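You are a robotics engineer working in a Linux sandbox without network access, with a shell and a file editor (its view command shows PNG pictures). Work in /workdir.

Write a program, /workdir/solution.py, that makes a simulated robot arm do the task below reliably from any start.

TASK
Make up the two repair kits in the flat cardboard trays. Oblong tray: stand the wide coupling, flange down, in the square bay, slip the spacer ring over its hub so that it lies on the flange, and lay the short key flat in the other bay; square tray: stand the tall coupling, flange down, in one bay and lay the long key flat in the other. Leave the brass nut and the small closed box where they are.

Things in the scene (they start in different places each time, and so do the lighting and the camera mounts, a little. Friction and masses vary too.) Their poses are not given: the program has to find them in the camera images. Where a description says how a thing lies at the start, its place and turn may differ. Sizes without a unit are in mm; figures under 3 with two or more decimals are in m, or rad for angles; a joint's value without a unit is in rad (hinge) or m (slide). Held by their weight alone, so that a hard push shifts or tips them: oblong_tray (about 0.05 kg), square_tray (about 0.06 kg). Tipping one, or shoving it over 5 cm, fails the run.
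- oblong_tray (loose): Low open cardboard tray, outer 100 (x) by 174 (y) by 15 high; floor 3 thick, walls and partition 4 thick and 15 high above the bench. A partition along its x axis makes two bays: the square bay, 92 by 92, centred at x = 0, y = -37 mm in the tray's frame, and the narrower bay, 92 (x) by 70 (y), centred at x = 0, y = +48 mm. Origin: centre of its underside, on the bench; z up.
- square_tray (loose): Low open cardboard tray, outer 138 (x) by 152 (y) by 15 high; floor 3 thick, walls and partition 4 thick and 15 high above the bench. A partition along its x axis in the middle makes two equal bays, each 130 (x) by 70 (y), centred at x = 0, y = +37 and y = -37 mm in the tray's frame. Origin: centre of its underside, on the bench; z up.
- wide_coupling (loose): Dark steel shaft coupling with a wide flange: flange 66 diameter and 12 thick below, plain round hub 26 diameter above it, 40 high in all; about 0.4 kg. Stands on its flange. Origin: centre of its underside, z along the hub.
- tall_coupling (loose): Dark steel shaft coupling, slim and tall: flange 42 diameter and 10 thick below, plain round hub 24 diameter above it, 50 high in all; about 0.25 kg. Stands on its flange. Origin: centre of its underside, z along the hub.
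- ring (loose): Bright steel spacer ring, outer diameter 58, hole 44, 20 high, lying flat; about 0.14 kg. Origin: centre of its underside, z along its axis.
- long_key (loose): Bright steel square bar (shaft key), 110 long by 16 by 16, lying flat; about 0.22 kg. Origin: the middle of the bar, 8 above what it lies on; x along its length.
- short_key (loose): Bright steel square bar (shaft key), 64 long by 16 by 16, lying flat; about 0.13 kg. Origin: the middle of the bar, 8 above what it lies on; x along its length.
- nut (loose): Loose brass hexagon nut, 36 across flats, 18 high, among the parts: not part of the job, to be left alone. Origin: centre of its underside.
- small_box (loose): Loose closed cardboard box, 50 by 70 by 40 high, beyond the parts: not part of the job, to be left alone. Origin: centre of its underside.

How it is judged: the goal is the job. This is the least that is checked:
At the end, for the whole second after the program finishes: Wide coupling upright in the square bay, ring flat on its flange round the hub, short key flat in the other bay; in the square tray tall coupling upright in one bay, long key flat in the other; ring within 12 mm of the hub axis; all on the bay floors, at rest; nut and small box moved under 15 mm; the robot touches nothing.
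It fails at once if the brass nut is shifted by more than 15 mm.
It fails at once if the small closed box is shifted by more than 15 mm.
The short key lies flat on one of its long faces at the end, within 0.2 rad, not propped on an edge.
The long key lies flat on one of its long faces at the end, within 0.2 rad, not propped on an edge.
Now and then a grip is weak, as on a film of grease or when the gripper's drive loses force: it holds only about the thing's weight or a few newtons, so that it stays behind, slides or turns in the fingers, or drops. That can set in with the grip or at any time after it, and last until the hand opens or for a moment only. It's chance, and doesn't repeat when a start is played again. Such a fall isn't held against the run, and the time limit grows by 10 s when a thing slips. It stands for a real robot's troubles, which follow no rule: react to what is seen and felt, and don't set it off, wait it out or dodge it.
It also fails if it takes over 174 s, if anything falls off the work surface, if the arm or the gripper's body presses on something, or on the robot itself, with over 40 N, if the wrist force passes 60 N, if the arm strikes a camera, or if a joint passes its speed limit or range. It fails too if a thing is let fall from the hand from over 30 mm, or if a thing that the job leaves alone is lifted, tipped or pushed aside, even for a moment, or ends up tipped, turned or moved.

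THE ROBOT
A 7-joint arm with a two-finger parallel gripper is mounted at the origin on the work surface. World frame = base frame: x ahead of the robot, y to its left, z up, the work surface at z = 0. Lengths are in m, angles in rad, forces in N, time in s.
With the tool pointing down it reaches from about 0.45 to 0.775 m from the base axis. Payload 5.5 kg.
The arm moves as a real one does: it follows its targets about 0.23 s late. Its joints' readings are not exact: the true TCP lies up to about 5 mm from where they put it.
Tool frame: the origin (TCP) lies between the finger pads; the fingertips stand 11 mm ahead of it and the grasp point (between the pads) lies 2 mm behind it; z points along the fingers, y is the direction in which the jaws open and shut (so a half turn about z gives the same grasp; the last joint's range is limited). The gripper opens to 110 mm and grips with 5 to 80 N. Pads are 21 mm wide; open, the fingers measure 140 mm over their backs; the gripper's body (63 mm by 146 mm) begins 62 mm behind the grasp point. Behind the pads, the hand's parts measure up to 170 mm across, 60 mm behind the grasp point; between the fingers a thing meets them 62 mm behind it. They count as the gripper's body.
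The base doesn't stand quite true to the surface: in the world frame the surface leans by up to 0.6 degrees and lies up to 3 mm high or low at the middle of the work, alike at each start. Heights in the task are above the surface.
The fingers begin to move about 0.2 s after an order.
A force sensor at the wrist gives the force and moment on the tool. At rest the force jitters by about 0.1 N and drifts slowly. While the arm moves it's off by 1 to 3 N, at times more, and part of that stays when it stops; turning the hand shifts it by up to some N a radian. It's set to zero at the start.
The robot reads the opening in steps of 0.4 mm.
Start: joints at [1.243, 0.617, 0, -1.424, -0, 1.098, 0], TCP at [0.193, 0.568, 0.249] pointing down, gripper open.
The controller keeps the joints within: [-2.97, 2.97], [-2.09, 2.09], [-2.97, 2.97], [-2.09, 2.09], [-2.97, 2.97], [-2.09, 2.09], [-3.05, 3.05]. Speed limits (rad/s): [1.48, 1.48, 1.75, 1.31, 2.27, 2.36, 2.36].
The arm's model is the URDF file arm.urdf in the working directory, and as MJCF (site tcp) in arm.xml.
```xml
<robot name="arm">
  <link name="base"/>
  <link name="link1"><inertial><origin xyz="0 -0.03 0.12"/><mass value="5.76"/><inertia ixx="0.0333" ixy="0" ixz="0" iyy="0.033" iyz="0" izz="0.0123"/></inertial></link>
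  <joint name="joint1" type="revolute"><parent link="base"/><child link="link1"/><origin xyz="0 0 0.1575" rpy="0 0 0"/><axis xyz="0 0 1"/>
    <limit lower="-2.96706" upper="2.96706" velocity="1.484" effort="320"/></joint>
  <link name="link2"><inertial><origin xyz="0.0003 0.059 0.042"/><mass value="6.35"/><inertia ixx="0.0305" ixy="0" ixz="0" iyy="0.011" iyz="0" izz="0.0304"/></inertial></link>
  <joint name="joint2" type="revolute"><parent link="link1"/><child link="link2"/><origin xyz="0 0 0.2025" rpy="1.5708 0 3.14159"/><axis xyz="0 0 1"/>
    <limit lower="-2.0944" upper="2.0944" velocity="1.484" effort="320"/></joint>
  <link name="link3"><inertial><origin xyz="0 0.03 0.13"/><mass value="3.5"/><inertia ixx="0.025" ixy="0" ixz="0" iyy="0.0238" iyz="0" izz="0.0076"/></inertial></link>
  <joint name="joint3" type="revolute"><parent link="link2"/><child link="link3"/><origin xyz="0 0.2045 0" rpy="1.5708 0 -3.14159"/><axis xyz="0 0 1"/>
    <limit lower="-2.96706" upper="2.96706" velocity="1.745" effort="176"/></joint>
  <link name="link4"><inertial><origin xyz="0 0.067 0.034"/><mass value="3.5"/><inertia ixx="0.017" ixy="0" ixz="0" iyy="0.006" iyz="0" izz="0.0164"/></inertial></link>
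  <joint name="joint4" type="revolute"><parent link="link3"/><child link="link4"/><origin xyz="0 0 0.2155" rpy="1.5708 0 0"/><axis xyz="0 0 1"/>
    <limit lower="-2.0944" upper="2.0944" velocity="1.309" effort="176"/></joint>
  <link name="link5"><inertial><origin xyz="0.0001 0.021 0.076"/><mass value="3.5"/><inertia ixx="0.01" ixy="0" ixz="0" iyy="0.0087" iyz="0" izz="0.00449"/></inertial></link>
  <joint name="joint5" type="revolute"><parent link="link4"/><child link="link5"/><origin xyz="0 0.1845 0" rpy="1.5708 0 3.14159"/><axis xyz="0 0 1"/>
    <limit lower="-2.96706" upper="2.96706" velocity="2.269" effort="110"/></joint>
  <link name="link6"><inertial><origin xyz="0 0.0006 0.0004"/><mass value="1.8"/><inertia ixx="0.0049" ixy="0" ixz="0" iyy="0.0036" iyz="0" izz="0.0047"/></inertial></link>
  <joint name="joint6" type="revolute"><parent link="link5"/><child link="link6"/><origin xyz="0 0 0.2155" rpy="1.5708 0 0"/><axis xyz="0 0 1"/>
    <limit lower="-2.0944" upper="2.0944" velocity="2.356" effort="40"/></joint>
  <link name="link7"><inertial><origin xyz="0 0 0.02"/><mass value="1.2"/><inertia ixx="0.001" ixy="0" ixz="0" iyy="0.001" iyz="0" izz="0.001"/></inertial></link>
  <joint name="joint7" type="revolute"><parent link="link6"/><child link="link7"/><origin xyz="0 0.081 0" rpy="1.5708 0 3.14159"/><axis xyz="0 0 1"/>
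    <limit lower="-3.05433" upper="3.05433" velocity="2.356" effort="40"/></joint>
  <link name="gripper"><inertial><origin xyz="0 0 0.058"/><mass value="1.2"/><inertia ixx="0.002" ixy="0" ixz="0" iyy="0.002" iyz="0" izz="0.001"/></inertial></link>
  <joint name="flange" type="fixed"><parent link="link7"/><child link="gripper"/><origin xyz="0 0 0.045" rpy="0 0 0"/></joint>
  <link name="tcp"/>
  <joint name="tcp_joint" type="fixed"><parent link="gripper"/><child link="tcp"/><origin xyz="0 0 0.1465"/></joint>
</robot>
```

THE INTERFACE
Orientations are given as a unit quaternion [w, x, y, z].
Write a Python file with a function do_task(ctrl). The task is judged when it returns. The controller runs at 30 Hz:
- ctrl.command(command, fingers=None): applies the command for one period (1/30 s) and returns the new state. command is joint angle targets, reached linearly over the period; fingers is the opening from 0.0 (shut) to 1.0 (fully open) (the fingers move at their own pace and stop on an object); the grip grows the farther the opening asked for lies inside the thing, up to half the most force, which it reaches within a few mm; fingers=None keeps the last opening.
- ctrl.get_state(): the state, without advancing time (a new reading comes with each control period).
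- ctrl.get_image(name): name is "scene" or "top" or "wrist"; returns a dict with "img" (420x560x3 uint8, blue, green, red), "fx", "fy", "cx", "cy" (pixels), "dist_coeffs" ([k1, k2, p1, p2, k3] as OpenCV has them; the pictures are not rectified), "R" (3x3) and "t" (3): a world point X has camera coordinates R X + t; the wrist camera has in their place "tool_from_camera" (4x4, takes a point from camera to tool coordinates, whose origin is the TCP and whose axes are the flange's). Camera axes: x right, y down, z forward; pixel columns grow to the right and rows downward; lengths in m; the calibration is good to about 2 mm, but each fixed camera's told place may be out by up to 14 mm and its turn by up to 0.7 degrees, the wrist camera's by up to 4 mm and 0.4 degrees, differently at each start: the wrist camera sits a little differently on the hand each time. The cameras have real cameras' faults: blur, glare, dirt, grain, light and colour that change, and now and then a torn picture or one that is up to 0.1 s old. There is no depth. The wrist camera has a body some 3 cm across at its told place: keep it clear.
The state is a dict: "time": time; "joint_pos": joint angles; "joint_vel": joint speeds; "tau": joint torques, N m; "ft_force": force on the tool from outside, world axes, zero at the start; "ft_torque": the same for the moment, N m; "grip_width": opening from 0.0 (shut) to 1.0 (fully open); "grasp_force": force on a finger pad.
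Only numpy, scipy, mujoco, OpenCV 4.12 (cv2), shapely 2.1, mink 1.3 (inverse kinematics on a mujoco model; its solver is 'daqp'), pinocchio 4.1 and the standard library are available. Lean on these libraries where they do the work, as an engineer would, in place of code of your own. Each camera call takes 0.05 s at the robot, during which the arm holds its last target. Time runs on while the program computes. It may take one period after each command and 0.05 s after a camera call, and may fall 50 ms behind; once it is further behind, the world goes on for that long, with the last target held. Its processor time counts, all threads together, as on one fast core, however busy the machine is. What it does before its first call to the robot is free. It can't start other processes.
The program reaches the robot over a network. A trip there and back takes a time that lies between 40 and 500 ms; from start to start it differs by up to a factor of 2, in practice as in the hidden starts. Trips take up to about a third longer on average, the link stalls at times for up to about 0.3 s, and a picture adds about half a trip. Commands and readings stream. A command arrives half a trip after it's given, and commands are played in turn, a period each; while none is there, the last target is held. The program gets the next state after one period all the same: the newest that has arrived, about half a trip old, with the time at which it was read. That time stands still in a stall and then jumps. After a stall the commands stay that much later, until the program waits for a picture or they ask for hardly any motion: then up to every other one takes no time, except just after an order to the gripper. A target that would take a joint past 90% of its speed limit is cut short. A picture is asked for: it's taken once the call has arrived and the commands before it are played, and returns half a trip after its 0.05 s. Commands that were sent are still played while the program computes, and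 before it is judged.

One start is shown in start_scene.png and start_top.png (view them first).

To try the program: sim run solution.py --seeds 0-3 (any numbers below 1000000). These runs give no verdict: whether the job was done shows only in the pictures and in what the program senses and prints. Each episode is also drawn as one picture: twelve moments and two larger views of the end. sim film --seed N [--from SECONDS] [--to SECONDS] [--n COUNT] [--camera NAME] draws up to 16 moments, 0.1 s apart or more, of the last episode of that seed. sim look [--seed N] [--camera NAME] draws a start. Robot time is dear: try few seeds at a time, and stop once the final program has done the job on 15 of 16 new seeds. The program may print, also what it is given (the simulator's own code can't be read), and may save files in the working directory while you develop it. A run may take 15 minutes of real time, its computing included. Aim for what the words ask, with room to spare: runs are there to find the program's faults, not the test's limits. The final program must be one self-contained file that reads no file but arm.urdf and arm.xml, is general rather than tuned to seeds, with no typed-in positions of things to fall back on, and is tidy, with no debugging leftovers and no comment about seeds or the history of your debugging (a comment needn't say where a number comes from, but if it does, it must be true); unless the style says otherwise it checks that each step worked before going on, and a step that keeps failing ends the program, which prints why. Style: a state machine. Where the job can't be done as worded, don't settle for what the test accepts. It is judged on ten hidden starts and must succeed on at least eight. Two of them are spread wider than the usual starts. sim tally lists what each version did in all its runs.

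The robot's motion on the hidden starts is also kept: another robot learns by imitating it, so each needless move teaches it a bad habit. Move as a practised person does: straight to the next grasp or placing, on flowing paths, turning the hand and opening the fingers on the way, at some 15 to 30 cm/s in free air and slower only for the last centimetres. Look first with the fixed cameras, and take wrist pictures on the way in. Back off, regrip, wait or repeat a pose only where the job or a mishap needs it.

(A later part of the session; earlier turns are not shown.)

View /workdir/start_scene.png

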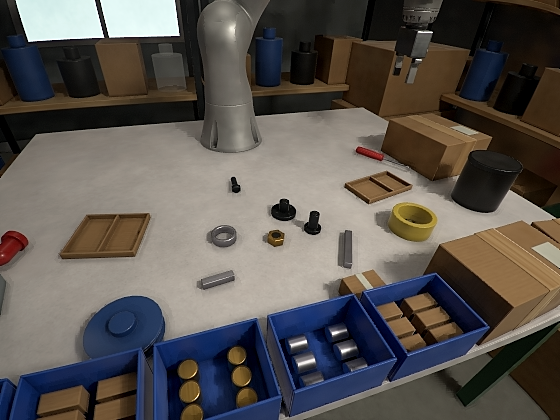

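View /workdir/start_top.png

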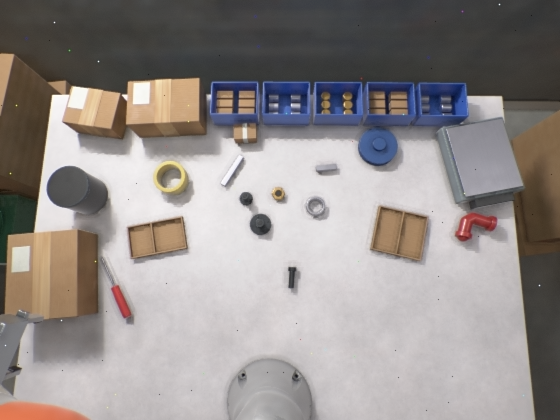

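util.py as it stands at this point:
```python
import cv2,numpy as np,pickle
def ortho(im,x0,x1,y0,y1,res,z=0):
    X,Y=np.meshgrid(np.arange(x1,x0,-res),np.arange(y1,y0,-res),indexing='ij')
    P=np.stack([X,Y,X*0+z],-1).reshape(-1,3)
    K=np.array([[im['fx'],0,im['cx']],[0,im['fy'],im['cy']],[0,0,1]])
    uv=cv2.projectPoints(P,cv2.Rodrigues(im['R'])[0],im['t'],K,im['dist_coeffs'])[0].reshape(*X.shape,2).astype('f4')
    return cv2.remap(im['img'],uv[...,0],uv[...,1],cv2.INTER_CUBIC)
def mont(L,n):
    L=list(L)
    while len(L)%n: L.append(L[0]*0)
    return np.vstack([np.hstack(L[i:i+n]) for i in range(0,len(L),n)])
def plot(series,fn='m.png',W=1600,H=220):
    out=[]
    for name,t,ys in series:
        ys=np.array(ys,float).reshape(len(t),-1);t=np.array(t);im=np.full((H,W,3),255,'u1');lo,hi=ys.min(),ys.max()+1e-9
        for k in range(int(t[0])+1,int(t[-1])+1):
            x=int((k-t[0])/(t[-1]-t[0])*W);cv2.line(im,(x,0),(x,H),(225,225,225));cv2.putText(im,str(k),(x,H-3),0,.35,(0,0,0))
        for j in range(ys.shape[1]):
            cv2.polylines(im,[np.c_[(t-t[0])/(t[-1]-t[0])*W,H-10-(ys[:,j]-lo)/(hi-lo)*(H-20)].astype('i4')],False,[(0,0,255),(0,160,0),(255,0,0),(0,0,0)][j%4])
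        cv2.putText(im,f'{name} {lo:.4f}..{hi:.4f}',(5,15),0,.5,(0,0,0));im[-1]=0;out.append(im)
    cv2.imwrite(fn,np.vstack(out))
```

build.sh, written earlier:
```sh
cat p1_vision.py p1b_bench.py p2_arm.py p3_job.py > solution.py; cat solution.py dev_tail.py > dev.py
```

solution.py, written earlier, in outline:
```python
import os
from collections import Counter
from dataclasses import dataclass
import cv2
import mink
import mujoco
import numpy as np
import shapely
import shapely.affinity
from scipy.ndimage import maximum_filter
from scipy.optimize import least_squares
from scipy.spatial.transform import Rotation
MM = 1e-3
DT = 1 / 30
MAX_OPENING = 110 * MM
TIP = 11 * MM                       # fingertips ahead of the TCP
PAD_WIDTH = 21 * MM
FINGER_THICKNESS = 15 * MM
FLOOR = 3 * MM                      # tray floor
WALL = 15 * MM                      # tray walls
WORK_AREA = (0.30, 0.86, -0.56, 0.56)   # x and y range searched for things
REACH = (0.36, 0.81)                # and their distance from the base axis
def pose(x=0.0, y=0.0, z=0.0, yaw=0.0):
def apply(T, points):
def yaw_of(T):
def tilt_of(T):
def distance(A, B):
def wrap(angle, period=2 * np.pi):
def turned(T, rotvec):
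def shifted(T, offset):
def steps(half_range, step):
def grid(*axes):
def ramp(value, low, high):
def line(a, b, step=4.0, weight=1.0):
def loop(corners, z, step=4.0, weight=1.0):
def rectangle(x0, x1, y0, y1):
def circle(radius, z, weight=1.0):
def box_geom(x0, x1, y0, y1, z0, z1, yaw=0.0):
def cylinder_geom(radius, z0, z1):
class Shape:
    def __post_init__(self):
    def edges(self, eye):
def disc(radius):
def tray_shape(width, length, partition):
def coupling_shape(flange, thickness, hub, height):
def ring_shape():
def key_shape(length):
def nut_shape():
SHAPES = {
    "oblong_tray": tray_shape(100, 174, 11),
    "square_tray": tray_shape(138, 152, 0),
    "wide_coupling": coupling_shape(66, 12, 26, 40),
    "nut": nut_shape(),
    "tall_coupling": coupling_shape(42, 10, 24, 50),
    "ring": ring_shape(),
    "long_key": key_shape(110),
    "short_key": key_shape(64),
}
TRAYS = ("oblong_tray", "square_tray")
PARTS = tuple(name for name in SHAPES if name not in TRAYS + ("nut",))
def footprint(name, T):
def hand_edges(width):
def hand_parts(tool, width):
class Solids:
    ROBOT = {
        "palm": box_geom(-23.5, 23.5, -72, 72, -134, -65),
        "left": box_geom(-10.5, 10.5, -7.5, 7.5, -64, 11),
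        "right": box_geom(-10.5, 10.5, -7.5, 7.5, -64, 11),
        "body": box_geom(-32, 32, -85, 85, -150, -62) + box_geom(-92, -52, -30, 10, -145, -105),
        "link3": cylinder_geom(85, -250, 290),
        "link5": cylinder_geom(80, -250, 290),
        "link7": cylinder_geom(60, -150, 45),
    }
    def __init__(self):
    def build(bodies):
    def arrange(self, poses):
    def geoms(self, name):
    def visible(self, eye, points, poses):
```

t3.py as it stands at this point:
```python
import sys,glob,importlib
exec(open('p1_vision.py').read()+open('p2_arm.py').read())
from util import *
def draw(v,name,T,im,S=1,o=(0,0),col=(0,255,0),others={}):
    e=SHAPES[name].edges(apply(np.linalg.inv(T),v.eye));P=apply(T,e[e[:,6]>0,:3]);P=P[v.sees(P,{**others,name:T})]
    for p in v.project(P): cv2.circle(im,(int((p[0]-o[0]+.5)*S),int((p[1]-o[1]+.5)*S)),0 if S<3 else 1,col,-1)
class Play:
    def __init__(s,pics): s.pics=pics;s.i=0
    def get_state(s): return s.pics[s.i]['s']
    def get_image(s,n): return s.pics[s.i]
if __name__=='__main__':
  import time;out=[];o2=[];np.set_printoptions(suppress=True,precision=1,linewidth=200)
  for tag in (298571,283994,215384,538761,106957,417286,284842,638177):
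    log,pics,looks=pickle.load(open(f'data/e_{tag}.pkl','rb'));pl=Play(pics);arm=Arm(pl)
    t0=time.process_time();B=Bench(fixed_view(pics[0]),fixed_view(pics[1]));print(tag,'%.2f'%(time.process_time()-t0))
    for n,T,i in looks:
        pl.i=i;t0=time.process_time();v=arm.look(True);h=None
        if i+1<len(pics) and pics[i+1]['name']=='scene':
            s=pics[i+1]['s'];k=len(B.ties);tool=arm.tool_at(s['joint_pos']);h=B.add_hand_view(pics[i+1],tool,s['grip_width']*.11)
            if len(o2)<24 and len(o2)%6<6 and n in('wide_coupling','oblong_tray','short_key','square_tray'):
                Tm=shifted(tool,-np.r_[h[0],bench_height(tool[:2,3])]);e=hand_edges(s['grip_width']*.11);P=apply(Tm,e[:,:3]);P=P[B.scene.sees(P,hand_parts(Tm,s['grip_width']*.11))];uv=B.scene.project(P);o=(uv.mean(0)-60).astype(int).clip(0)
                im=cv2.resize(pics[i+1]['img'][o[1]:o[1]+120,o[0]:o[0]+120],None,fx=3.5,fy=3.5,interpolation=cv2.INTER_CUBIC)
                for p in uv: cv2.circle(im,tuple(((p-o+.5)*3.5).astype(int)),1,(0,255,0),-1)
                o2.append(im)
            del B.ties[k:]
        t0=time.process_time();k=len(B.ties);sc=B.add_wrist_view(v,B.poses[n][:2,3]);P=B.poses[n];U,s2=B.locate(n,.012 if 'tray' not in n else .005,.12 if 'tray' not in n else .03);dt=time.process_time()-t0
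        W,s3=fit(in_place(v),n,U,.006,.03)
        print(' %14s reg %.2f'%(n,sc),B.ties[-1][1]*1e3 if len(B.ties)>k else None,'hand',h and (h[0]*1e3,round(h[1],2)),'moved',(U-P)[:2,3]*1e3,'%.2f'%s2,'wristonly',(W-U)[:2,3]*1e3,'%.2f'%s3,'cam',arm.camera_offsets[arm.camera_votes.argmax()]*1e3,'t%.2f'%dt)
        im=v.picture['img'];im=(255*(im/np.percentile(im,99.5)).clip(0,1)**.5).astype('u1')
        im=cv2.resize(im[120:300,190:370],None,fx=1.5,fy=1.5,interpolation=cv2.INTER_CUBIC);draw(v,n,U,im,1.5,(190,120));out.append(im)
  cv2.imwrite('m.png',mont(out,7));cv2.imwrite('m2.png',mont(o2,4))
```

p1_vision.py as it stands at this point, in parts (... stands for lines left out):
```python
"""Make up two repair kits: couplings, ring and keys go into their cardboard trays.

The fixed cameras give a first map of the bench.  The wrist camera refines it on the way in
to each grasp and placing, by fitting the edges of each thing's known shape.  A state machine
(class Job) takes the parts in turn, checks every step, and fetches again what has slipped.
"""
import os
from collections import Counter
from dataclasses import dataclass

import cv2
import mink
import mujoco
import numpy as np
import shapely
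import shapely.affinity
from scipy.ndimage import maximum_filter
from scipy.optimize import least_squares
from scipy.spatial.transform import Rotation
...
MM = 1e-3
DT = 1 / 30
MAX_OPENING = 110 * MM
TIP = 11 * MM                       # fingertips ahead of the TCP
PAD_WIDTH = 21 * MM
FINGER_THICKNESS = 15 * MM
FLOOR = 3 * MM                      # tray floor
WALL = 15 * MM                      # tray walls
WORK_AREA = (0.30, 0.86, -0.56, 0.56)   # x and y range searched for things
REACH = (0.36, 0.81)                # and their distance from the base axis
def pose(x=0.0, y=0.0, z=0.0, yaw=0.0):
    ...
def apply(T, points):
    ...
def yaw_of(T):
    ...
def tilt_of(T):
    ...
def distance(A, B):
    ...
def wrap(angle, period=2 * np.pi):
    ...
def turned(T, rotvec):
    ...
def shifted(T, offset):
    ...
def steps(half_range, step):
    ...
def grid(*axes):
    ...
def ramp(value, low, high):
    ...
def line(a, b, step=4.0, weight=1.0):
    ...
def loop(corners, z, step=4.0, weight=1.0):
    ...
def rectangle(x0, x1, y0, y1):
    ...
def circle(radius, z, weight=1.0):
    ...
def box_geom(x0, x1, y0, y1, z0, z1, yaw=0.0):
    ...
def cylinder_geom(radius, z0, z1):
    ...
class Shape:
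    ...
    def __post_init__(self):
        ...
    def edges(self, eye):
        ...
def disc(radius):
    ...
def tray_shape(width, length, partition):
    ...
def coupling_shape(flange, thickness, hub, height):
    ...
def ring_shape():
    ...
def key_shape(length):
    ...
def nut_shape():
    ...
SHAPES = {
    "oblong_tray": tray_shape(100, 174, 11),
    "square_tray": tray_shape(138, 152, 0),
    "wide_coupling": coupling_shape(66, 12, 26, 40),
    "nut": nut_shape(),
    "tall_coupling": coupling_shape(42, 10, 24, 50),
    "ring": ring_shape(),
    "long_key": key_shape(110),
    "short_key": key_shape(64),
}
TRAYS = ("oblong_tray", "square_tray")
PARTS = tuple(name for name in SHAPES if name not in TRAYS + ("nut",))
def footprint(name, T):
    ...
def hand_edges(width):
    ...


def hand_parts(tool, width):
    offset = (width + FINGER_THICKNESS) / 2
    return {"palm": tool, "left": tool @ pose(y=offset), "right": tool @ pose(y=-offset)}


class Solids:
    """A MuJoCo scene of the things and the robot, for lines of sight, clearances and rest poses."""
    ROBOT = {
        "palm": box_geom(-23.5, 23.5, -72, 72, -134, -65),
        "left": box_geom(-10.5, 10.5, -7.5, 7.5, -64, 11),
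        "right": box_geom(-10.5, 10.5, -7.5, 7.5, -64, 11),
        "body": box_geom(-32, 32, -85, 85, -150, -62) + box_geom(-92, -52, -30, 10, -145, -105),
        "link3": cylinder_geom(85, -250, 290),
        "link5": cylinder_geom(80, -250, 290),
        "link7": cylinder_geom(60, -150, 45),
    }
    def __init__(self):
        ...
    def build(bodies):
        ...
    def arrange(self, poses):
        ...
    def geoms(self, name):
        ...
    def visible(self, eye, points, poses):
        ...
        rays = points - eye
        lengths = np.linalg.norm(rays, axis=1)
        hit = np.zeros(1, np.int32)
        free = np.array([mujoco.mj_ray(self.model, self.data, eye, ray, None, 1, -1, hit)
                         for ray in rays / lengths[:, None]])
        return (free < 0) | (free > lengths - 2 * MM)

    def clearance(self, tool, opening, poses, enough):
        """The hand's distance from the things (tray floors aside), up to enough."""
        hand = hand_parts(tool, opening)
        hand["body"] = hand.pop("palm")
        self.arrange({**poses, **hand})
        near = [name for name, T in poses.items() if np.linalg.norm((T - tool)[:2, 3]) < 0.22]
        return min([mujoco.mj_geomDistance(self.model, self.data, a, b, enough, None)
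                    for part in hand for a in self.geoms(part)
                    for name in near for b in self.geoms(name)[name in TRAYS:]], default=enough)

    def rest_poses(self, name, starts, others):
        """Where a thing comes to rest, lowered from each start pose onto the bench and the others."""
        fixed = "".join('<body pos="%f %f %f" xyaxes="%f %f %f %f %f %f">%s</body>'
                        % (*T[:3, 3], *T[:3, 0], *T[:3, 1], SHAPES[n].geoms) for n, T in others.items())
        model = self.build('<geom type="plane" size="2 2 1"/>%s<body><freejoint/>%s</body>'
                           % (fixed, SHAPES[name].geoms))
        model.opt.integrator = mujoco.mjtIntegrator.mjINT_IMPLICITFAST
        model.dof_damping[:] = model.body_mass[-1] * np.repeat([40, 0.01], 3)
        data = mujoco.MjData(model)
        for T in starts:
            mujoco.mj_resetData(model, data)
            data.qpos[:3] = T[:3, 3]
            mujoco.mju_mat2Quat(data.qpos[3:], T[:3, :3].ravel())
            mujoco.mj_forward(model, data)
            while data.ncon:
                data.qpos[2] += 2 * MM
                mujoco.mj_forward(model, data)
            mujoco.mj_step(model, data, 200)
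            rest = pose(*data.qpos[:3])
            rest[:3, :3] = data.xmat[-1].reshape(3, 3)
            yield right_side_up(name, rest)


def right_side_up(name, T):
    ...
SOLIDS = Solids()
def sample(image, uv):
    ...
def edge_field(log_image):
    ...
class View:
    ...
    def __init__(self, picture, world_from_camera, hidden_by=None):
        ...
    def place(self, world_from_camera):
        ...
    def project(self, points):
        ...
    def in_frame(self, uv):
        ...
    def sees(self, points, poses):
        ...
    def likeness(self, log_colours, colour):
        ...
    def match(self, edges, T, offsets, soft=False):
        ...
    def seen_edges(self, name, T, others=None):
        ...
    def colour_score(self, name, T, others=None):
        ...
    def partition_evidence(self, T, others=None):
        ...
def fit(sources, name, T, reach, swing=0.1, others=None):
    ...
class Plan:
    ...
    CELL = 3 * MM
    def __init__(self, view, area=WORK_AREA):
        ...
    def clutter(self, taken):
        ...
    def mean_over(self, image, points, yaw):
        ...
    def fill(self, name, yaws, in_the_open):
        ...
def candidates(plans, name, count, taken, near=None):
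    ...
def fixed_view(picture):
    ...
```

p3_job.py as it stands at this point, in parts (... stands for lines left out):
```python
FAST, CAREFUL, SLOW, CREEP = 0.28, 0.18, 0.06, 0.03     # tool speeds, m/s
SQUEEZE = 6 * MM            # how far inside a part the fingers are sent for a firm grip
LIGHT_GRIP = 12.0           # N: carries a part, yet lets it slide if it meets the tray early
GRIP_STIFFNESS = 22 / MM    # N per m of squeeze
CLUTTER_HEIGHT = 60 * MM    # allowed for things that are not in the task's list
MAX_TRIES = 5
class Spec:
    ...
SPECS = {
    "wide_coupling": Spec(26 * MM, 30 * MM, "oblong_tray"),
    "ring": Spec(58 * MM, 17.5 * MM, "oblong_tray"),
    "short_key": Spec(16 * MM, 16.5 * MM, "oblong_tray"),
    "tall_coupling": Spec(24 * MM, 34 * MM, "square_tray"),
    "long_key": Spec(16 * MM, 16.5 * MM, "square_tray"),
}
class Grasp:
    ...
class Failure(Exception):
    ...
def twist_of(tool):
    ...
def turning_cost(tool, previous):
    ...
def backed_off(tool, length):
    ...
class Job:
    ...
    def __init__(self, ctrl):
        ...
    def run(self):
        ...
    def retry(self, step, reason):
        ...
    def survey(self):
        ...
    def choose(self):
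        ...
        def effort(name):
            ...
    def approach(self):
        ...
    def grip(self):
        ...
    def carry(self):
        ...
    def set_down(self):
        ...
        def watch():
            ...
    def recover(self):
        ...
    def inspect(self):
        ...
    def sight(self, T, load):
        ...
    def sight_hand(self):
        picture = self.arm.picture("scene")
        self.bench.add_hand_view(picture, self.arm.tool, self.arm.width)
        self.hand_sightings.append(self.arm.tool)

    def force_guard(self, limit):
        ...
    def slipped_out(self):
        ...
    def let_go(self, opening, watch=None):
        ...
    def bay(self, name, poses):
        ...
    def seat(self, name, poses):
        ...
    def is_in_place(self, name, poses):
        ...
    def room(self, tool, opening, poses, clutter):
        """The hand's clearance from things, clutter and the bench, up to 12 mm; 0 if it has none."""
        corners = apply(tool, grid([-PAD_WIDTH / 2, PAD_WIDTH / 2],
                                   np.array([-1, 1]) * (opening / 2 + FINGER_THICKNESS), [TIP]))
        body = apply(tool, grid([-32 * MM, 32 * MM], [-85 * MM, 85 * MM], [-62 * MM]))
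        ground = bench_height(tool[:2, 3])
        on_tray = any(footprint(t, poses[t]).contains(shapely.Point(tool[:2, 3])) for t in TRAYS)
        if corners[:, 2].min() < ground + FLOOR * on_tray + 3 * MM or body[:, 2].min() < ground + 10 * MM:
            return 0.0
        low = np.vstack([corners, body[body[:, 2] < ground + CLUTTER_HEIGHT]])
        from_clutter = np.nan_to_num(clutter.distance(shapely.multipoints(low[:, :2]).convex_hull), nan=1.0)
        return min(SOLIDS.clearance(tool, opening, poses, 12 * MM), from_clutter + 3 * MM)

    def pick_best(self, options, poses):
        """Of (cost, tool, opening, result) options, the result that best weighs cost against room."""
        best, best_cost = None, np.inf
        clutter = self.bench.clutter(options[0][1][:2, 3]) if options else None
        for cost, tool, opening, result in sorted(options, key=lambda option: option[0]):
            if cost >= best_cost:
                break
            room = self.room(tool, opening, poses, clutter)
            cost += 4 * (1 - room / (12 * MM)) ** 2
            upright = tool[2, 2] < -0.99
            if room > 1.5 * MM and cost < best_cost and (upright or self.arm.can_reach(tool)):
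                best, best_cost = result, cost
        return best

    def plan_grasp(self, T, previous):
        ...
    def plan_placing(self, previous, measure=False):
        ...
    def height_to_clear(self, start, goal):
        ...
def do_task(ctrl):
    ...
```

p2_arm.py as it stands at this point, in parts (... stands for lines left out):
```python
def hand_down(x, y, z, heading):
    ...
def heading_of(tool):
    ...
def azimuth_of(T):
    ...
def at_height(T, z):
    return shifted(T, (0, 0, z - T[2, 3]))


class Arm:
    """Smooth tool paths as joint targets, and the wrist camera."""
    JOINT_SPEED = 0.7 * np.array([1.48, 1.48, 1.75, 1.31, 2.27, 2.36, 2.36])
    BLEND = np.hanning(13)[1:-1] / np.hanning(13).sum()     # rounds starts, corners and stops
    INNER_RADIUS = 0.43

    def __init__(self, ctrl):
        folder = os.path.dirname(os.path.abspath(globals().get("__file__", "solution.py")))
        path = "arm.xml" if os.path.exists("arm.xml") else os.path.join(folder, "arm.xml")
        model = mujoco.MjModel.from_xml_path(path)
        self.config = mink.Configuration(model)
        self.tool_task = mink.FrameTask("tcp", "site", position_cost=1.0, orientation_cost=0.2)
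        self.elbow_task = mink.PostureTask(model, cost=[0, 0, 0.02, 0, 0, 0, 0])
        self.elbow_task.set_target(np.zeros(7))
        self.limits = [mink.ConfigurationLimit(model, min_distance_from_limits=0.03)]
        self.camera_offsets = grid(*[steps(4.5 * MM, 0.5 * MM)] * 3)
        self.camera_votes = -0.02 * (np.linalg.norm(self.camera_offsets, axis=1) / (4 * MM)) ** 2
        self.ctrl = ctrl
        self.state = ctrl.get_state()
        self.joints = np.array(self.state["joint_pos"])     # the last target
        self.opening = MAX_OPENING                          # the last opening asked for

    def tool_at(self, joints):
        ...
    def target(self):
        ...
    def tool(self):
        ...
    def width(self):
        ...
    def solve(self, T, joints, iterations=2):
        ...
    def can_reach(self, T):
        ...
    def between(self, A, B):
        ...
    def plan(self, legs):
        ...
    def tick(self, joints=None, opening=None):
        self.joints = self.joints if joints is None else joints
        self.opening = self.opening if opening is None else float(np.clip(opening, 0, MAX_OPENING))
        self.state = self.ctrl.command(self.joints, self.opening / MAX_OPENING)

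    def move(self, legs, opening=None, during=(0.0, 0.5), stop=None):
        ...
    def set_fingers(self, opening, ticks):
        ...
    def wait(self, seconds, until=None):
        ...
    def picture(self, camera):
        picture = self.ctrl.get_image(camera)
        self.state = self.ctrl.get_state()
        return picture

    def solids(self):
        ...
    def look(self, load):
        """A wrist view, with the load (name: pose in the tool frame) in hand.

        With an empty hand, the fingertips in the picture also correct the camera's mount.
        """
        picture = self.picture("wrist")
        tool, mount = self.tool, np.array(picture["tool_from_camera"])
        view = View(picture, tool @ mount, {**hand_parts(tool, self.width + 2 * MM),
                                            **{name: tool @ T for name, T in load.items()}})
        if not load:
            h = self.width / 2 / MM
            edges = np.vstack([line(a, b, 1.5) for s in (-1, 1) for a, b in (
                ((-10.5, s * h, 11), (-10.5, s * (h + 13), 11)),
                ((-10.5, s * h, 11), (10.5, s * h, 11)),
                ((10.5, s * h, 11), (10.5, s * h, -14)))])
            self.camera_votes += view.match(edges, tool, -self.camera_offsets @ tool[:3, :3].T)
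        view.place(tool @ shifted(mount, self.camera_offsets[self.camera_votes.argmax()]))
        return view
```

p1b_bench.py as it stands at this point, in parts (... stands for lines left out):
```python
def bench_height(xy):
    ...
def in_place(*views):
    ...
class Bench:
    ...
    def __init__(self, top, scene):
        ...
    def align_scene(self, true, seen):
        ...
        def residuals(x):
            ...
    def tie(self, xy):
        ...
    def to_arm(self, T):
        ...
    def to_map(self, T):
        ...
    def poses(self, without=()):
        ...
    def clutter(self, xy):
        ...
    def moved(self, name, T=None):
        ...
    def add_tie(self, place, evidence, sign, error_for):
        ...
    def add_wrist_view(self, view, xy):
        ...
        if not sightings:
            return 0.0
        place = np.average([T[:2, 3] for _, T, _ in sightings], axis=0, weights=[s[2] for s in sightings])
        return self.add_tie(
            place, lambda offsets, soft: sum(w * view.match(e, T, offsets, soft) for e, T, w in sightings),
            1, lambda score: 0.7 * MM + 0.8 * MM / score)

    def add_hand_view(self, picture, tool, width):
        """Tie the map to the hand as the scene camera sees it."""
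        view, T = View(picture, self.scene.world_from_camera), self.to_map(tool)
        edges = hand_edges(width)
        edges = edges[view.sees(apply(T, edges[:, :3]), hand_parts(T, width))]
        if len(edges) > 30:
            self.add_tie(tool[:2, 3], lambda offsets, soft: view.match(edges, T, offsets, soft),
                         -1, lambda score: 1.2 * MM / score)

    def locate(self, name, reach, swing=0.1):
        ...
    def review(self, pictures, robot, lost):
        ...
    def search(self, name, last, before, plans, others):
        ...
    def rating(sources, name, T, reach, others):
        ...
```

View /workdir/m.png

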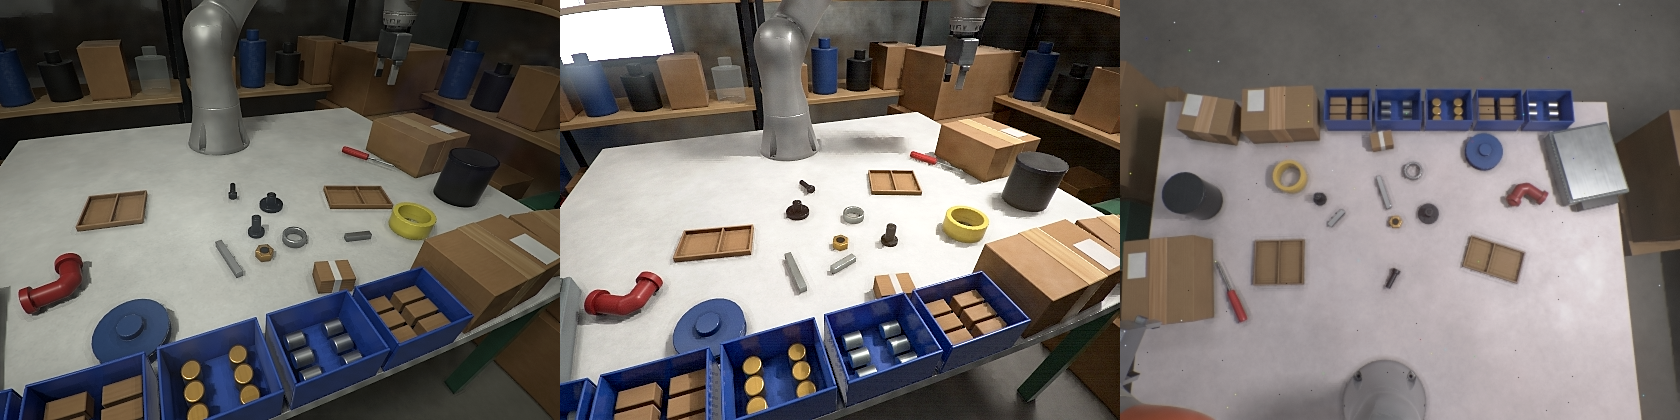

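```bash
cd /workdir; cat > t5.py <<'E'
from solution import *
import pickle
log,pics,EV=pickle.load(open('data/r_298571.pkl','rb'))
print([e[:2] for e in EV]);P=EV[-1][4];hold=EV[-1][5]
for a in(0,np.pi):
    tool=P['oblong_tray']@pose(y=.048,z=.003,yaw=a)@hold;print(SOLIDS.clearance(tool,.016,P,.012))
    for part in('left','right','body'):
      for g in SOLIDS.geoms(part):
        print(part,[[round(mujoco.mj_geomDistance(SOLIDS.model,SOLIDS.data,g,b,d,None),4) for b in SOLIDS.geoms('oblong_tray')] for d in(.012,.1)])
E
python t5.py
```

```text
[('survey', None), ('approach', 'wide_coupling'), ('grip', 'wide_coupling'), ('carry', 'wide_coupling'), ('set_down', 'wide_coupling'), ('approach', 'tall_coupling'), ('grip', 'tall_coupling'), ('carry', 'tall_coupling'), ('set_down', 'tall_coupling'), ('approach', 'short_key'), ('grip', 'short_key'), ('carry', 'short_key')]
0.011999999999999953
left [[0.0055, 0.012, 0.012, 0.012, 0.012, 0.012], [0.0055, 0.0355, 0.0355, 0.1, 0.043, 0.012]]
right [[0.0055, 0.012, 0.012, 0.012, 0.012, 0.012], [0.0055, 0.0355, 0.0355, 0.1, 0.012, 0.0]]
body [[0.012, 0.012, 0.012, 0.012, 0.012, 0.012], [0.0785, 0.068, 0.068, 0.0809, 0.0665, 0.0665]]
body [[0.012, 0.012, 0.012, 0.012, 0.012, 0.012], [0.1, 0.1, 0.1, 0.1, 0.1, 0.1]]
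0.011999999999999953
left [[0.0055, 0.012, 0.012, 0.012, 0.012, 0.012], [0.0055, 0.0355, 0.0355, 0.1, 0.012, 0.0]]
right [[0.0055, 0.012, 0.012, 0.012, 0.012, 0.012], [0.0055, 0.0355, 0.0355, 0.1, 0.043, 0.012]]
body [[0.012, 0.012, 0.012, 0.012, 0.012, 0.012], [0.0785, 0.068, 0.068, 0.0809, 0.0665, 0.0665]]
body [[0.012, 0.012, 0.012, 0.012, 0.012, 0.012], [0.1, 0.1, 0.1, 0.1, 0.1, 0.1]]
```

```bash
cd /workdir; python - <<'E'
s=open('p1_vision.py').read()
a=s.index('    def clearance');b=s.index('    def rest_poses')
s=s[:a]+'''    def clearance(self, points, poses):
        """The least distance from the points to the things, tray floors aside."""
        self.arrange(poses)
        least = np.inf
        for g in (g for name in poses for g in self.geoms(name)[name in TRAYS:]):
            local = np.abs((points - self.data.geom_xpos[g]) @ self.data.geom_xmat[g].reshape(3, 3))
            size = self.model.geom_size[g]
            if self.model.geom_type[g] == mujoco.mjtGeom.mjGEOM_CYLINDER:
                local, size = np.c_[np.hypot(local[:, 0], local[:, 1]), local[:, 2]], size[:2]
            least = min(least, np.linalg.norm(np.maximum(local - size, 0), axis=1).min())
        return least

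'''+s[b:]
s=s.replace('''        "body": box_geom(-32, 32, -85, 85, -150, -62) + box_geom(-92, -52, -30, 10, -145, -105),
''','')
s=s.replace('''class Solids:''','''def hand_points(opening):
    """Points on the two fingers, and on the gripper's body and camera, in the tool frame."""
    x, y = np.linspace(-PAD_WIDTH / 2, PAD_WIDTH / 2, 7), opening / 2 + np.linspace(0, FINGER_THICKNESS, 5)
    finger = np.vstack([grid(x, y, [TIP]), grid(x[::3], y[::4], TIP - np.arange(1, 10) * 6 * MM)])
    body = np.vstack([grid(steps(32, 16), steps(85, 17), [-62]), grid([-32, 32], steps(85, 34), [-100, -140]),
                      grid([-92, -72], [-30, 10], [-105, -145])]) * MM
    return np.vstack([finger, finger * (1, -1, 1)]), body


class Solids:''')
open('p1_vision.py','w').write(s)
s=open('p3_job.py').read()
a=s.index('        corners = apply(tool, grid([-PAD');b=s.index('    def pick_best')
s=s[:a]+'''        fingers, body = (apply(tool, points) for points in hand_points(opening))
        near = {name: T for name, T in poses.items() if distance(T, tool) < 0.2}
        ground = bench_height(tool[:2, 3])
        on_tray = any(footprint(t, near[t]).contains(shapely.Point(tool[:2, 3])) for t in TRAYS if t in near)
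        if fingers[:, 2].min() < ground + FLOOR * on_tray + 3 * MM or body[:, 2].min() < ground + 10 * MM:
            return 0.0
        low = np.vstack([fingers, body[body[:, 2] < ground + CLUTTER_HEIGHT]])
        from_clutter = np.nan_to_num(clutter.distance(shapely.multipoints(low[:, :2]).convex_hull), nan=1.0)
        return min(12 * MM, SOLIDS.clearance(np.vstack([fingers, body]), near), from_clutter + 3 * MM)

'''+s[b:]
open('p3_job.py','w').write(s)
E
sh build.sh; sim run dev.py --seeds 0-2
```

```text
seed 0: ran (46.94 s, 1.15 s of it while the program computed)
  peaks (forces smoothed over 0.04 s; joint_speed as a share of its limit): {'wrist_N': 22.31, 'joint_speed': 0.7}
  printed:
      0.4 survey None 
     10.0 set_down wide_coupling reg1.17[-6.1 -3.7] loc0.39[-1.2  0. ] w25.3 f40 o48 tw-0.0 reg0.96[-4.6 -2. ] loc0.50[0. 0.] grip11 Fz23
     17.9 set_down tall_coupling reg0.50[-5.3 -1.1] loc0.37[-0.6  0. ] w23.1 f40 o46 tw-0.0 reg1.04[-6.5 -8.1] loc0.49[ 0.  -0.6] grip10 Fz0
     26.3 set_down short_key reg0.64[-5.9 -3.9] loc0.41[-0.6  0.6] w15.5 f40 o38 tw-0.1 reg0.89[-4.8  0. ] loc0.46[-0.6  0. ] grip11 Fz0
     35.2 set_down long_key reg0.91[-5.6 -3.9] loc0.31[ 0.6 -0.6] w15.5 f40 o32 tw-1.8 reg1.04[-6.6 -6.4] loc0.50[0.  1.4] grip11 Fz0
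     43.4 set_down ring reg0.37[-5.1 -3.1] loc0.32[1.2 0.2] w57.5 f40 o80 tw0.5 reg0.86[-5.6 -1.3] loc0.34[0.  0.6] grip12 Fz0
     45.5 inspect ring wide 0.27[ 3.8  0.  -0.2] tall 0.43[-2.5 -4.  -0.2] ring 0.44[ 2.1 -0.3  0. ] long 0.48[-1.6 -2.   0.2] shor 0.52[2.8 2.5 0.3]
    Both kits are made up.
    tag 298571
seed 1: ran (48.62 s, 1.02 s of it while the program computed)
  peaks (forces smoothed over 0.04 s; joint_speed as a share of its limit): {'wrist_N': 5.08, 'joint_speed': 0.48}
  printed:
      0.5 survey None 
      9.8 set_down tall_coupling reg0.47[ 13.4 -18.5] loc0.40[0.6 0. ] w23.1 f40 o46 tw-0.0 reg0.88[  9.9 -14.6] loc0.47[-0.6  0.6] grip10 Fz0
     19.0 set_down wide_coupling reg0.53[ 16.  -20.1] loc0.34[ 1.4 -1.2] w25.3 f40 o48 tw0.0 reg0.21[ 16.9 -21.2] loc0.36[-0.6 -1.4] grip12 Fz5
     27.8 set_down long_key reg0.42[ 16.  -19.3] loc0.33[1.2 1.4] w15.5 f40 o38 tw-0.1 reg0.51[ 10.5 -14.9] loc0.39[-0.6  0.6] grip11 Fz0
     36.4 set_down short_key reg0.49[ 15.6 -18.4] loc0.41[1.2 1.4] w15.5 f40 o38 tw-0.3 reg0.18[ 14.  -19.8] loc0.28[0.6 0. ] grip11 Fz0
     44.6 set_down ring reg0.31[ 14.  -18.1] loc0.24[-1.4  0.8] w57.9 f25 o80 tw0.1 reg0.21[ 14.2 -21. ] loc0.04[7.2 9. ] grip10 Fz5
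     47.1 inspect ring wide 0.43[ 1.8  1.6 -0.1] tall 0.38[-4.   0.8  0.2] ring 0.51[1.4 5.2 0. ] long 0.59[-5.6  3.3 -0.2] shor 0.55[5.  0.5 0.2]
    Both kits are made up.
    tag 106957
seed 2: ran (49.13 s, 1.15 s of it while the program computed)
  peaks (forces smoothed over 0.04 s; joint_speed as a share of its limit): {'wrist_N': 13.79, 'joint_speed': 0.69}
  printed:
      0.6 survey None 
     12.3 set_down tall_coupling reg0.66[-12.3  -4.8] loc0.42[ 0.2 -0.8] w23.1 f40 o46 tw0.0 reg1.07[-14.2  -8.4] loc0.54[-0.6  0. ] grip11 Fz14
     20.2 set_down long_key reg0.58[-11.9  -4.4] loc0.40[ 1.2 -0.4] w15.5 f40 o38 tw-1.3 reg1.11[-13.   -5.5] loc0.51[0.6 1.8] grip11 Fz0
     28.9 set_down wide_coupling reg0.57[-10.9  -4.1] loc0.37[0.  0.6] w25.3 f40 o48 tw0.3 reg0.93[-8.8 -2. ] loc0.52[0.  0.6] grip12 Fz0
     36.5 set_down ring reg0.58[-9.  -3.1] loc0.34[1.2 0.6] w56.0 f40 o80 tw0.3 reg0.96[-10.5  -3. ] loc0.36[-0.6 -0.6] grip12 Fz0
     45.0 set_down short_key reg0.75[-10.6  -4.2] loc0.36[-1.4 -0.6] w15.5 f40 o38 tw-1.1 reg0.94[-11.2  -1.9] loc0.50[-0.6  1.8] grip11 Fz0
     47.6 inspect short_key wide 0.32[ 1.5  7.4 -0.2] tall 0.38[ 1.8  5.3 -0.2] ring 0.49[-1.8  2.8 -0. ] long 0.52[ 0.5 -0.2  0.2] shor 0.43[-2.5  5.1  0.3]
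    Both kits are made up.
    tag 417286
seed 0 drawn, picture: /workdir/pics/film_39_0.png
seed 1 drawn, picture: /workdir/pics/film_39_1.png
seed 2 drawn, picture: /workdir/pics/film_39_2.png
3 run
```

View /workdir/pics/film_39_2.png

```bash
cd /workdir; cat > t6.py <<'E'
import sys
from solution import *
from util import *
from t3 import Play
tag=sys.argv[1];log,pics,EV=pickle.load(open(f'data/r_{tag}.pkl','rb'));arm=Arm(Play(pics))
a,b=map(float,sys.argv[2:4]);L=[l for l in log if a<l['time']<b];t=np.array([l['time'] for l in L]);p=np.array([arm.tool_at(l['joint_pos'])[:3,3] for l in L])
v=np.r_[0,np.linalg.norm(np.diff(p,axis=0),axis=1)/np.maximum(np.diff(t),.03)]
plot([('speed',t,v),('z',t,p[:,2]),('F',t,[l['ft_force'] for l in L]),('w',t,[[l['grip_width']*110,l['f']*110] for l in L]),('gf',t,[l['grasp_force'] for l in L])],H=170)
W=[x['img'] for x in pics if x['name']=='wrist']
cv2.imwrite('m2.png',mont([(255*(i/np.percentile(i,99.5)).clip(0,1)**.6).astype('u1')[60:330,130:430] for i in W],5))
E
python t6.py 417286 0 48
```

View /workdir/m.png

View /workdir/m2.png

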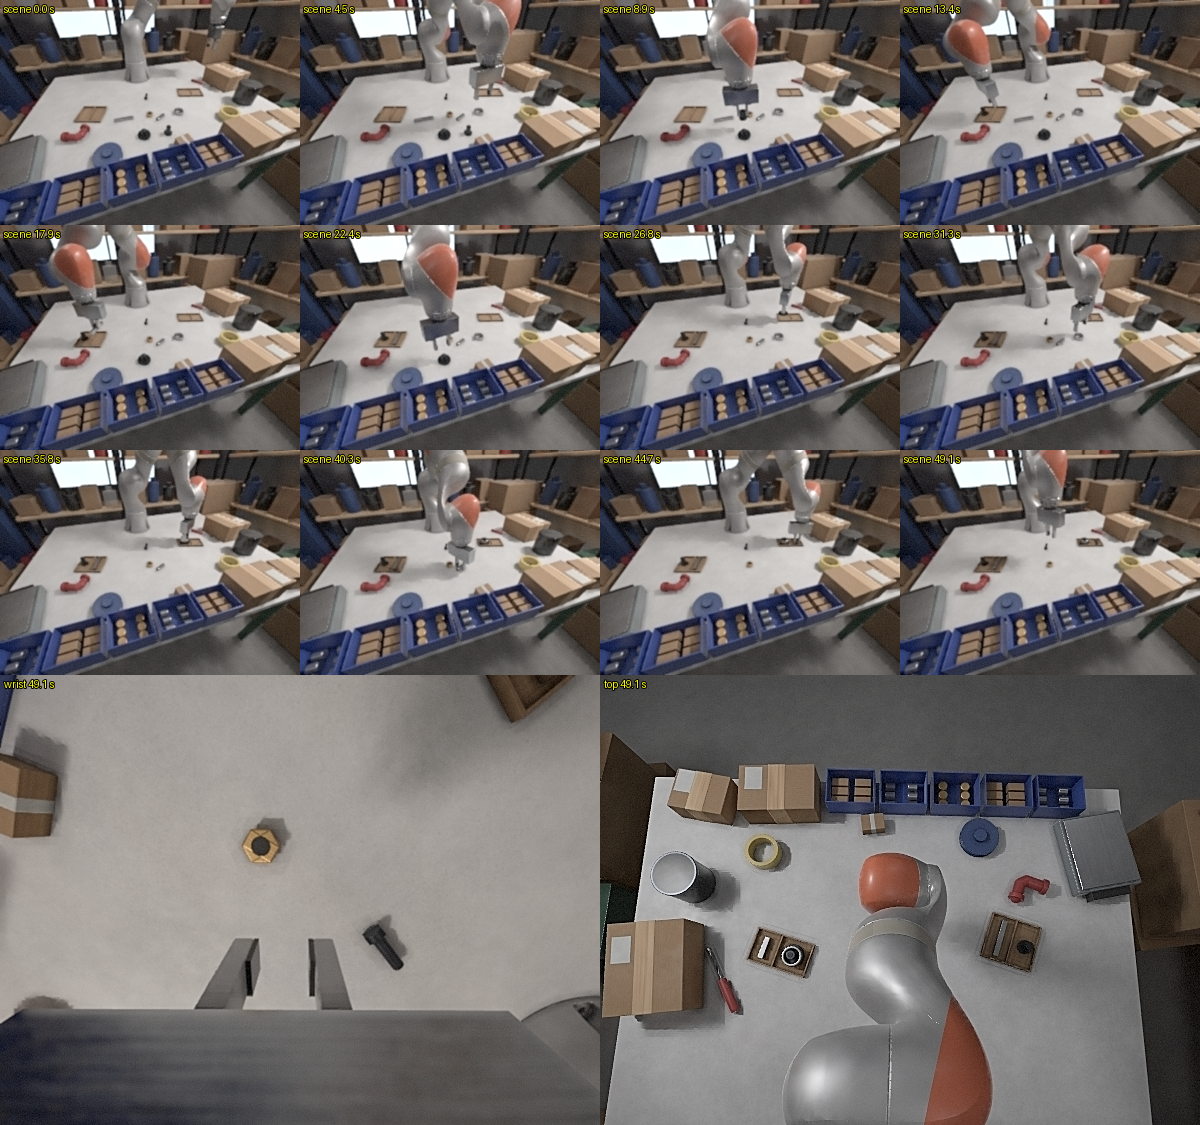

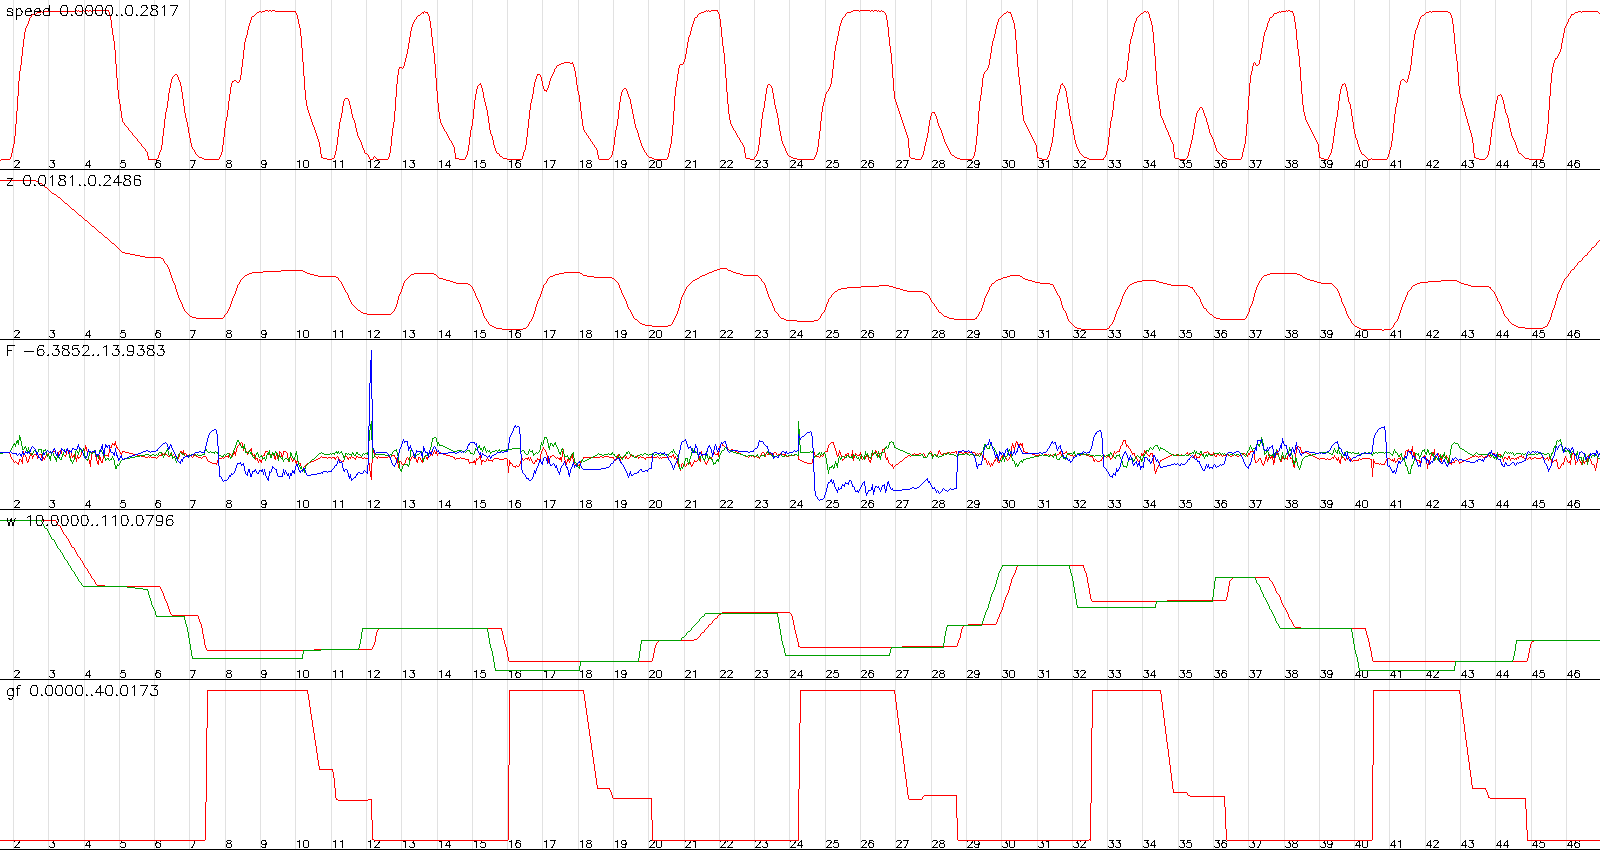

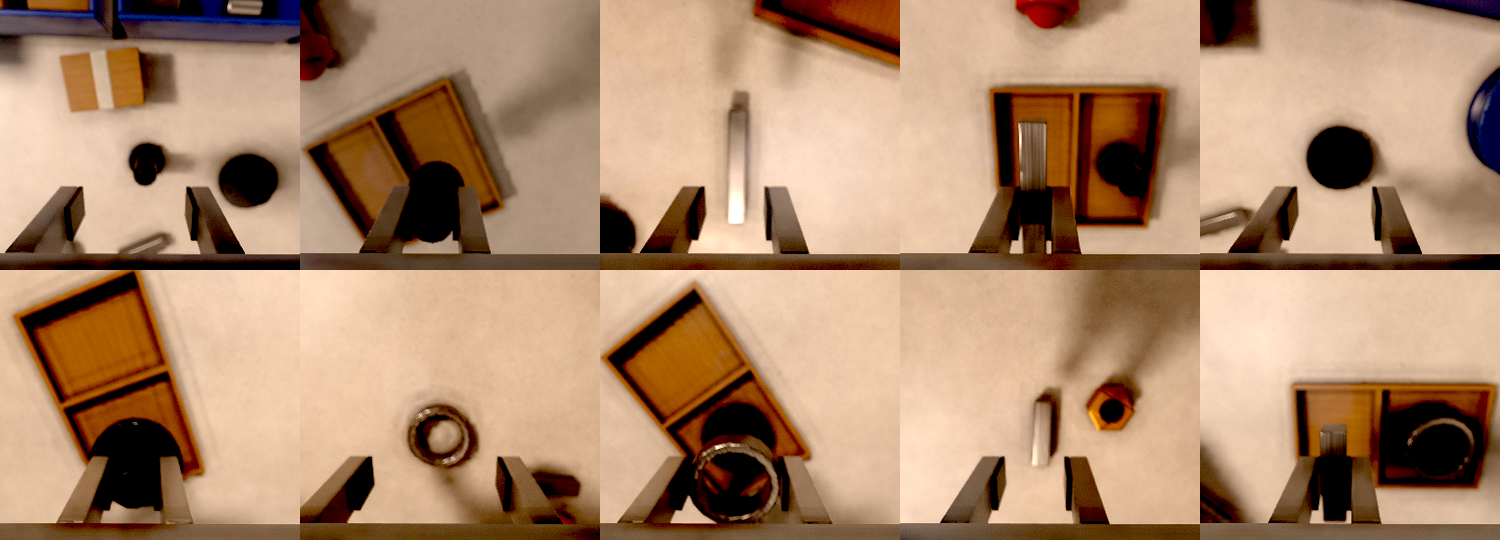

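```bash
cd /workdir; cat > t7.py <<'E'
from solution import *
from util import *
from t3 import Play
from scipy.optimize import nnls
np.set_printoptions(suppress=True,precision=3,linewidth=200)
for tag in(298571,106957,417286):
    log,pics,EV=pickle.load(open(f'data/r_{tag}.pkl','rb'));arm=Arm(Play(pics))
    q=np.array([l['q'] for l in log]);m=np.array([l['joint_pos'] for l in log]);t=np.array([l['time'] for l in log])
    N=30;ok=[i for i in range(N,len(t)) if np.abs(np.diff(t[i-N:i+1])-DT).max()<.002]
    A=np.vstack([np.array([q[i-N+1:i+1,j][::-1]-q[i,j] for i in ok]) for j in(0,1,3)]);b=np.concatenate([m[ok,j]-q[ok,j] for j in(0,1,3)])
    h=nnls(np.vstack([A,np.ones(N),.05*np.diff(np.eye(N),2,axis=0)]),np.r_[b,1,np.zeros(N-2)])[0];k=np.arange(N);mu=h@k
    print(h,'mean',mu*DT,'sd',np.sqrt(h@(k-mu)**2)*DT,'pic dt',np.median([p['s']['time']-log[p['i']-1]['time'] for p in pics if p['name']=='wrist']))
E
python t7.py
```

```text
[0.    0.011 0.013 0.005 0.    0.012 0.049 0.098 0.135 0.144 0.123 0.085 0.05  0.03  0.03  0.042 0.052 0.05  0.032 0.01  0.    0.    0.    0.    0.    0.    0.    0.    0.    0.029] mean 0.3656279978927956 sd 0.16101469774656638 pic dt 0.25
[0.    0.    0.    0.    0.    0.017 0.053 0.093 0.121 0.131 0.122 0.101 0.078 0.058 0.045 0.037 0.031 0.026 0.021 0.017 0.013 0.011 0.008 0.004 0.001 0.    0.    0.    0.002 0.011] mean 0.3730324451150121 sd 0.14215923015572454 pic dt 0.2749999999999986
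[0.    0.    0.    0.    0.    0.    0.003 0.038 0.084 0.12  0.133 0.125 0.103 0.078 0.057 0.043 0.038 0.038 0.039 0.036 0.026 0.012 0.001 0.    0.    0.    0.    0.    0.    0.031] mean 0.4253781819005667 sd 0.15222188823692592 pic dt 0.3415999999999997
```

```bash
cd /workdir; python - <<'E'
s=open('p2_arm.py').read()
s=s.replace('''    INNER_RADIUS = 0.43
''','''    AGES = (np.arange(30) + 0.5) * DT
    LAG = AGES ** 1.7 * np.exp(-AGES / 0.085)               # how past targets weigh in the arm's pose
    INNER_RADIUS = 0.43
''')
s=s.replace('''        self.opening = MAX_OPENING ''','''        self.history = deque([self.joints] * len(self.LAG), len(self.LAG))     # targets, newest first
        self.opening = MAX_OPENING ''')
s=s.replace('''        self.state = self.ctrl.command(''','''        self.history.appendleft(self.joints)
        self.state = self.ctrl.command(''')
s=s.replace('''        picture = self.ctrl.get_image(camera)
        self.state = self.ctrl.get_state()
        return picture
''','''        """A picture, with the tool's pose as it was taken, which is before the next reading."""
        tool = self.tool_at(np.average(self.history, axis=0, weights=self.LAG))
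        picture = self.ctrl.get_image(camera)
        self.state = self.ctrl.get_state()
        self.history.extendleft([self.joints] * 8)
        return {**picture, "tool": tool}
''').replace('tool, mount = self.tool, np','tool, mount = picture["tool"], np')
open('p2_arm.py','w').write(s)
s=open('p3_job.py').read()
s=s.replace('''        picture = self.arm.picture("scene")
        self.bench.add_hand_view(picture, self.arm.tool, self.arm.width)''','''        self.bench.add_hand_view(self.arm.picture("scene"), self.arm.width)''')
open('p3_job.py','w').write(s)
s=open('p1b_bench.py').read()
s=s.replace("def add_hand_view(self, picture, tool, width):","def add_hand_view(self, picture, width):").replace("        view, T = View(picture, self.scene.world","        tool = picture[\"tool\"]\n        view, T = View(picture, self.scene.world")
open('p1b_bench.py','w').write(s)
E
sed -i 's/import Counter/import Counter, deque/' p1_vision.py; sh build.sh
cat > t8.py <<'E'
from solution import *
from util import *
from t3 import Play
np.set_printoptions(suppress=True,precision=1,linewidth=220)
for f in('r_298571','r_417286','e_298571','e_417286','e_284842','e_638177'):
  log,pics,EV=pickle.load(open(f'data/{f}.pkl','rb'));pl=Play(pics);B0=Bench(fixed_view(pics[0]),fixed_view(pics[1]));M=dict(B0.mapped);res=[]
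  for d in(-2,-1,0,1,2,3,None):
    arm=Arm(pl);B=B0;B.mapped=dict(M);B.ties=[];B.put={};B.wrist_views=[]
    for i,p in enumerate(pics):
        if p['name']!='wrist':continue
        load={}
        if f[0]=='r':
            e=[e for e in EV if e[3]>i][0]
            if e[0]=='carry': load={e[1]:np.linalg.inv(e[5])};B.moved(e[1])
        H=[l['q'] for l in log[:p['i']]]
        H=[p['s']['joint_pos']]*30 if d is None else (H+H[-1:]*d if d>=0 else H[:d])
        arm.history=deque(H[::-1][:30],30);pl.i=i;v=arm.look(load);B.add_wrist_view(v,arm.tool[:2,3])
    X=np.array([np.r_[1,t[0]-(.55,0)] for t in B.ties]);Y=np.array([t[1] for t in B.ties])*1e3;c=np.linalg.lstsq(X,Y,rcond=None)[0]
    res.append((d,round(float(np.sqrt(((X@c-Y)**2).mean())),2),c[:,1].round(1).tolist()[2]))
  print(f,res)
E
python t8.py
```

```text
r_298571 [(-2, 1.09, 1.2), (-1, 1.1, 6.0), (0, 1.08, 11.8), (1, 1.29, 11.9), (2, 1.03, 12.1), (3, 1.13, 14.5), (None, 1.55, 10.1)]
r_417286 [(-2, 0.86, -2.1), (-1, 1.25, 1.9), (0, 1.41, 3.7), (1, 1.34, 4.2), (2, 1.52, 3.4), (3, 1.52, 6.2), (None, 1.56, 5.2)]
e_298571 [(-2, 0.61, 2.4), (-1, 0.71, 14.3), (0, 0.83, 17.9), (1, 0.85, 19.8), (2, 1.03, 23.4), (3, 1.18, 24.1), (None, 1.08, 22.3)]
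e_417286 [(-2, 1.43, -2.8), (-1, 1.41, -1.6), (0, 1.43, -0.2), (1, 1.61, -0.2), (2, 1.5, 7.1), (3, 1.36, 3.3), (None, 1.35, 3.2)]
e_284842 [(-2, 0.66, 0.4), (-1, 0.74, 9.2), (0, 0.99, 9.9), (1, 1.24, 9.5), (2, 1.48, 9.7), (3, 1.63, 9.8), (None, 1.62, 9.8)]
e_638177 [(-2, 0.55, 18.5), (-1, 0.55, 19.2), (0, 0.54, 22.7), (1, 0.7, 22.3), (2, 0.87, 25.9), (3, 0.72, 22.0), (None, 0.69, 22.8)]
```

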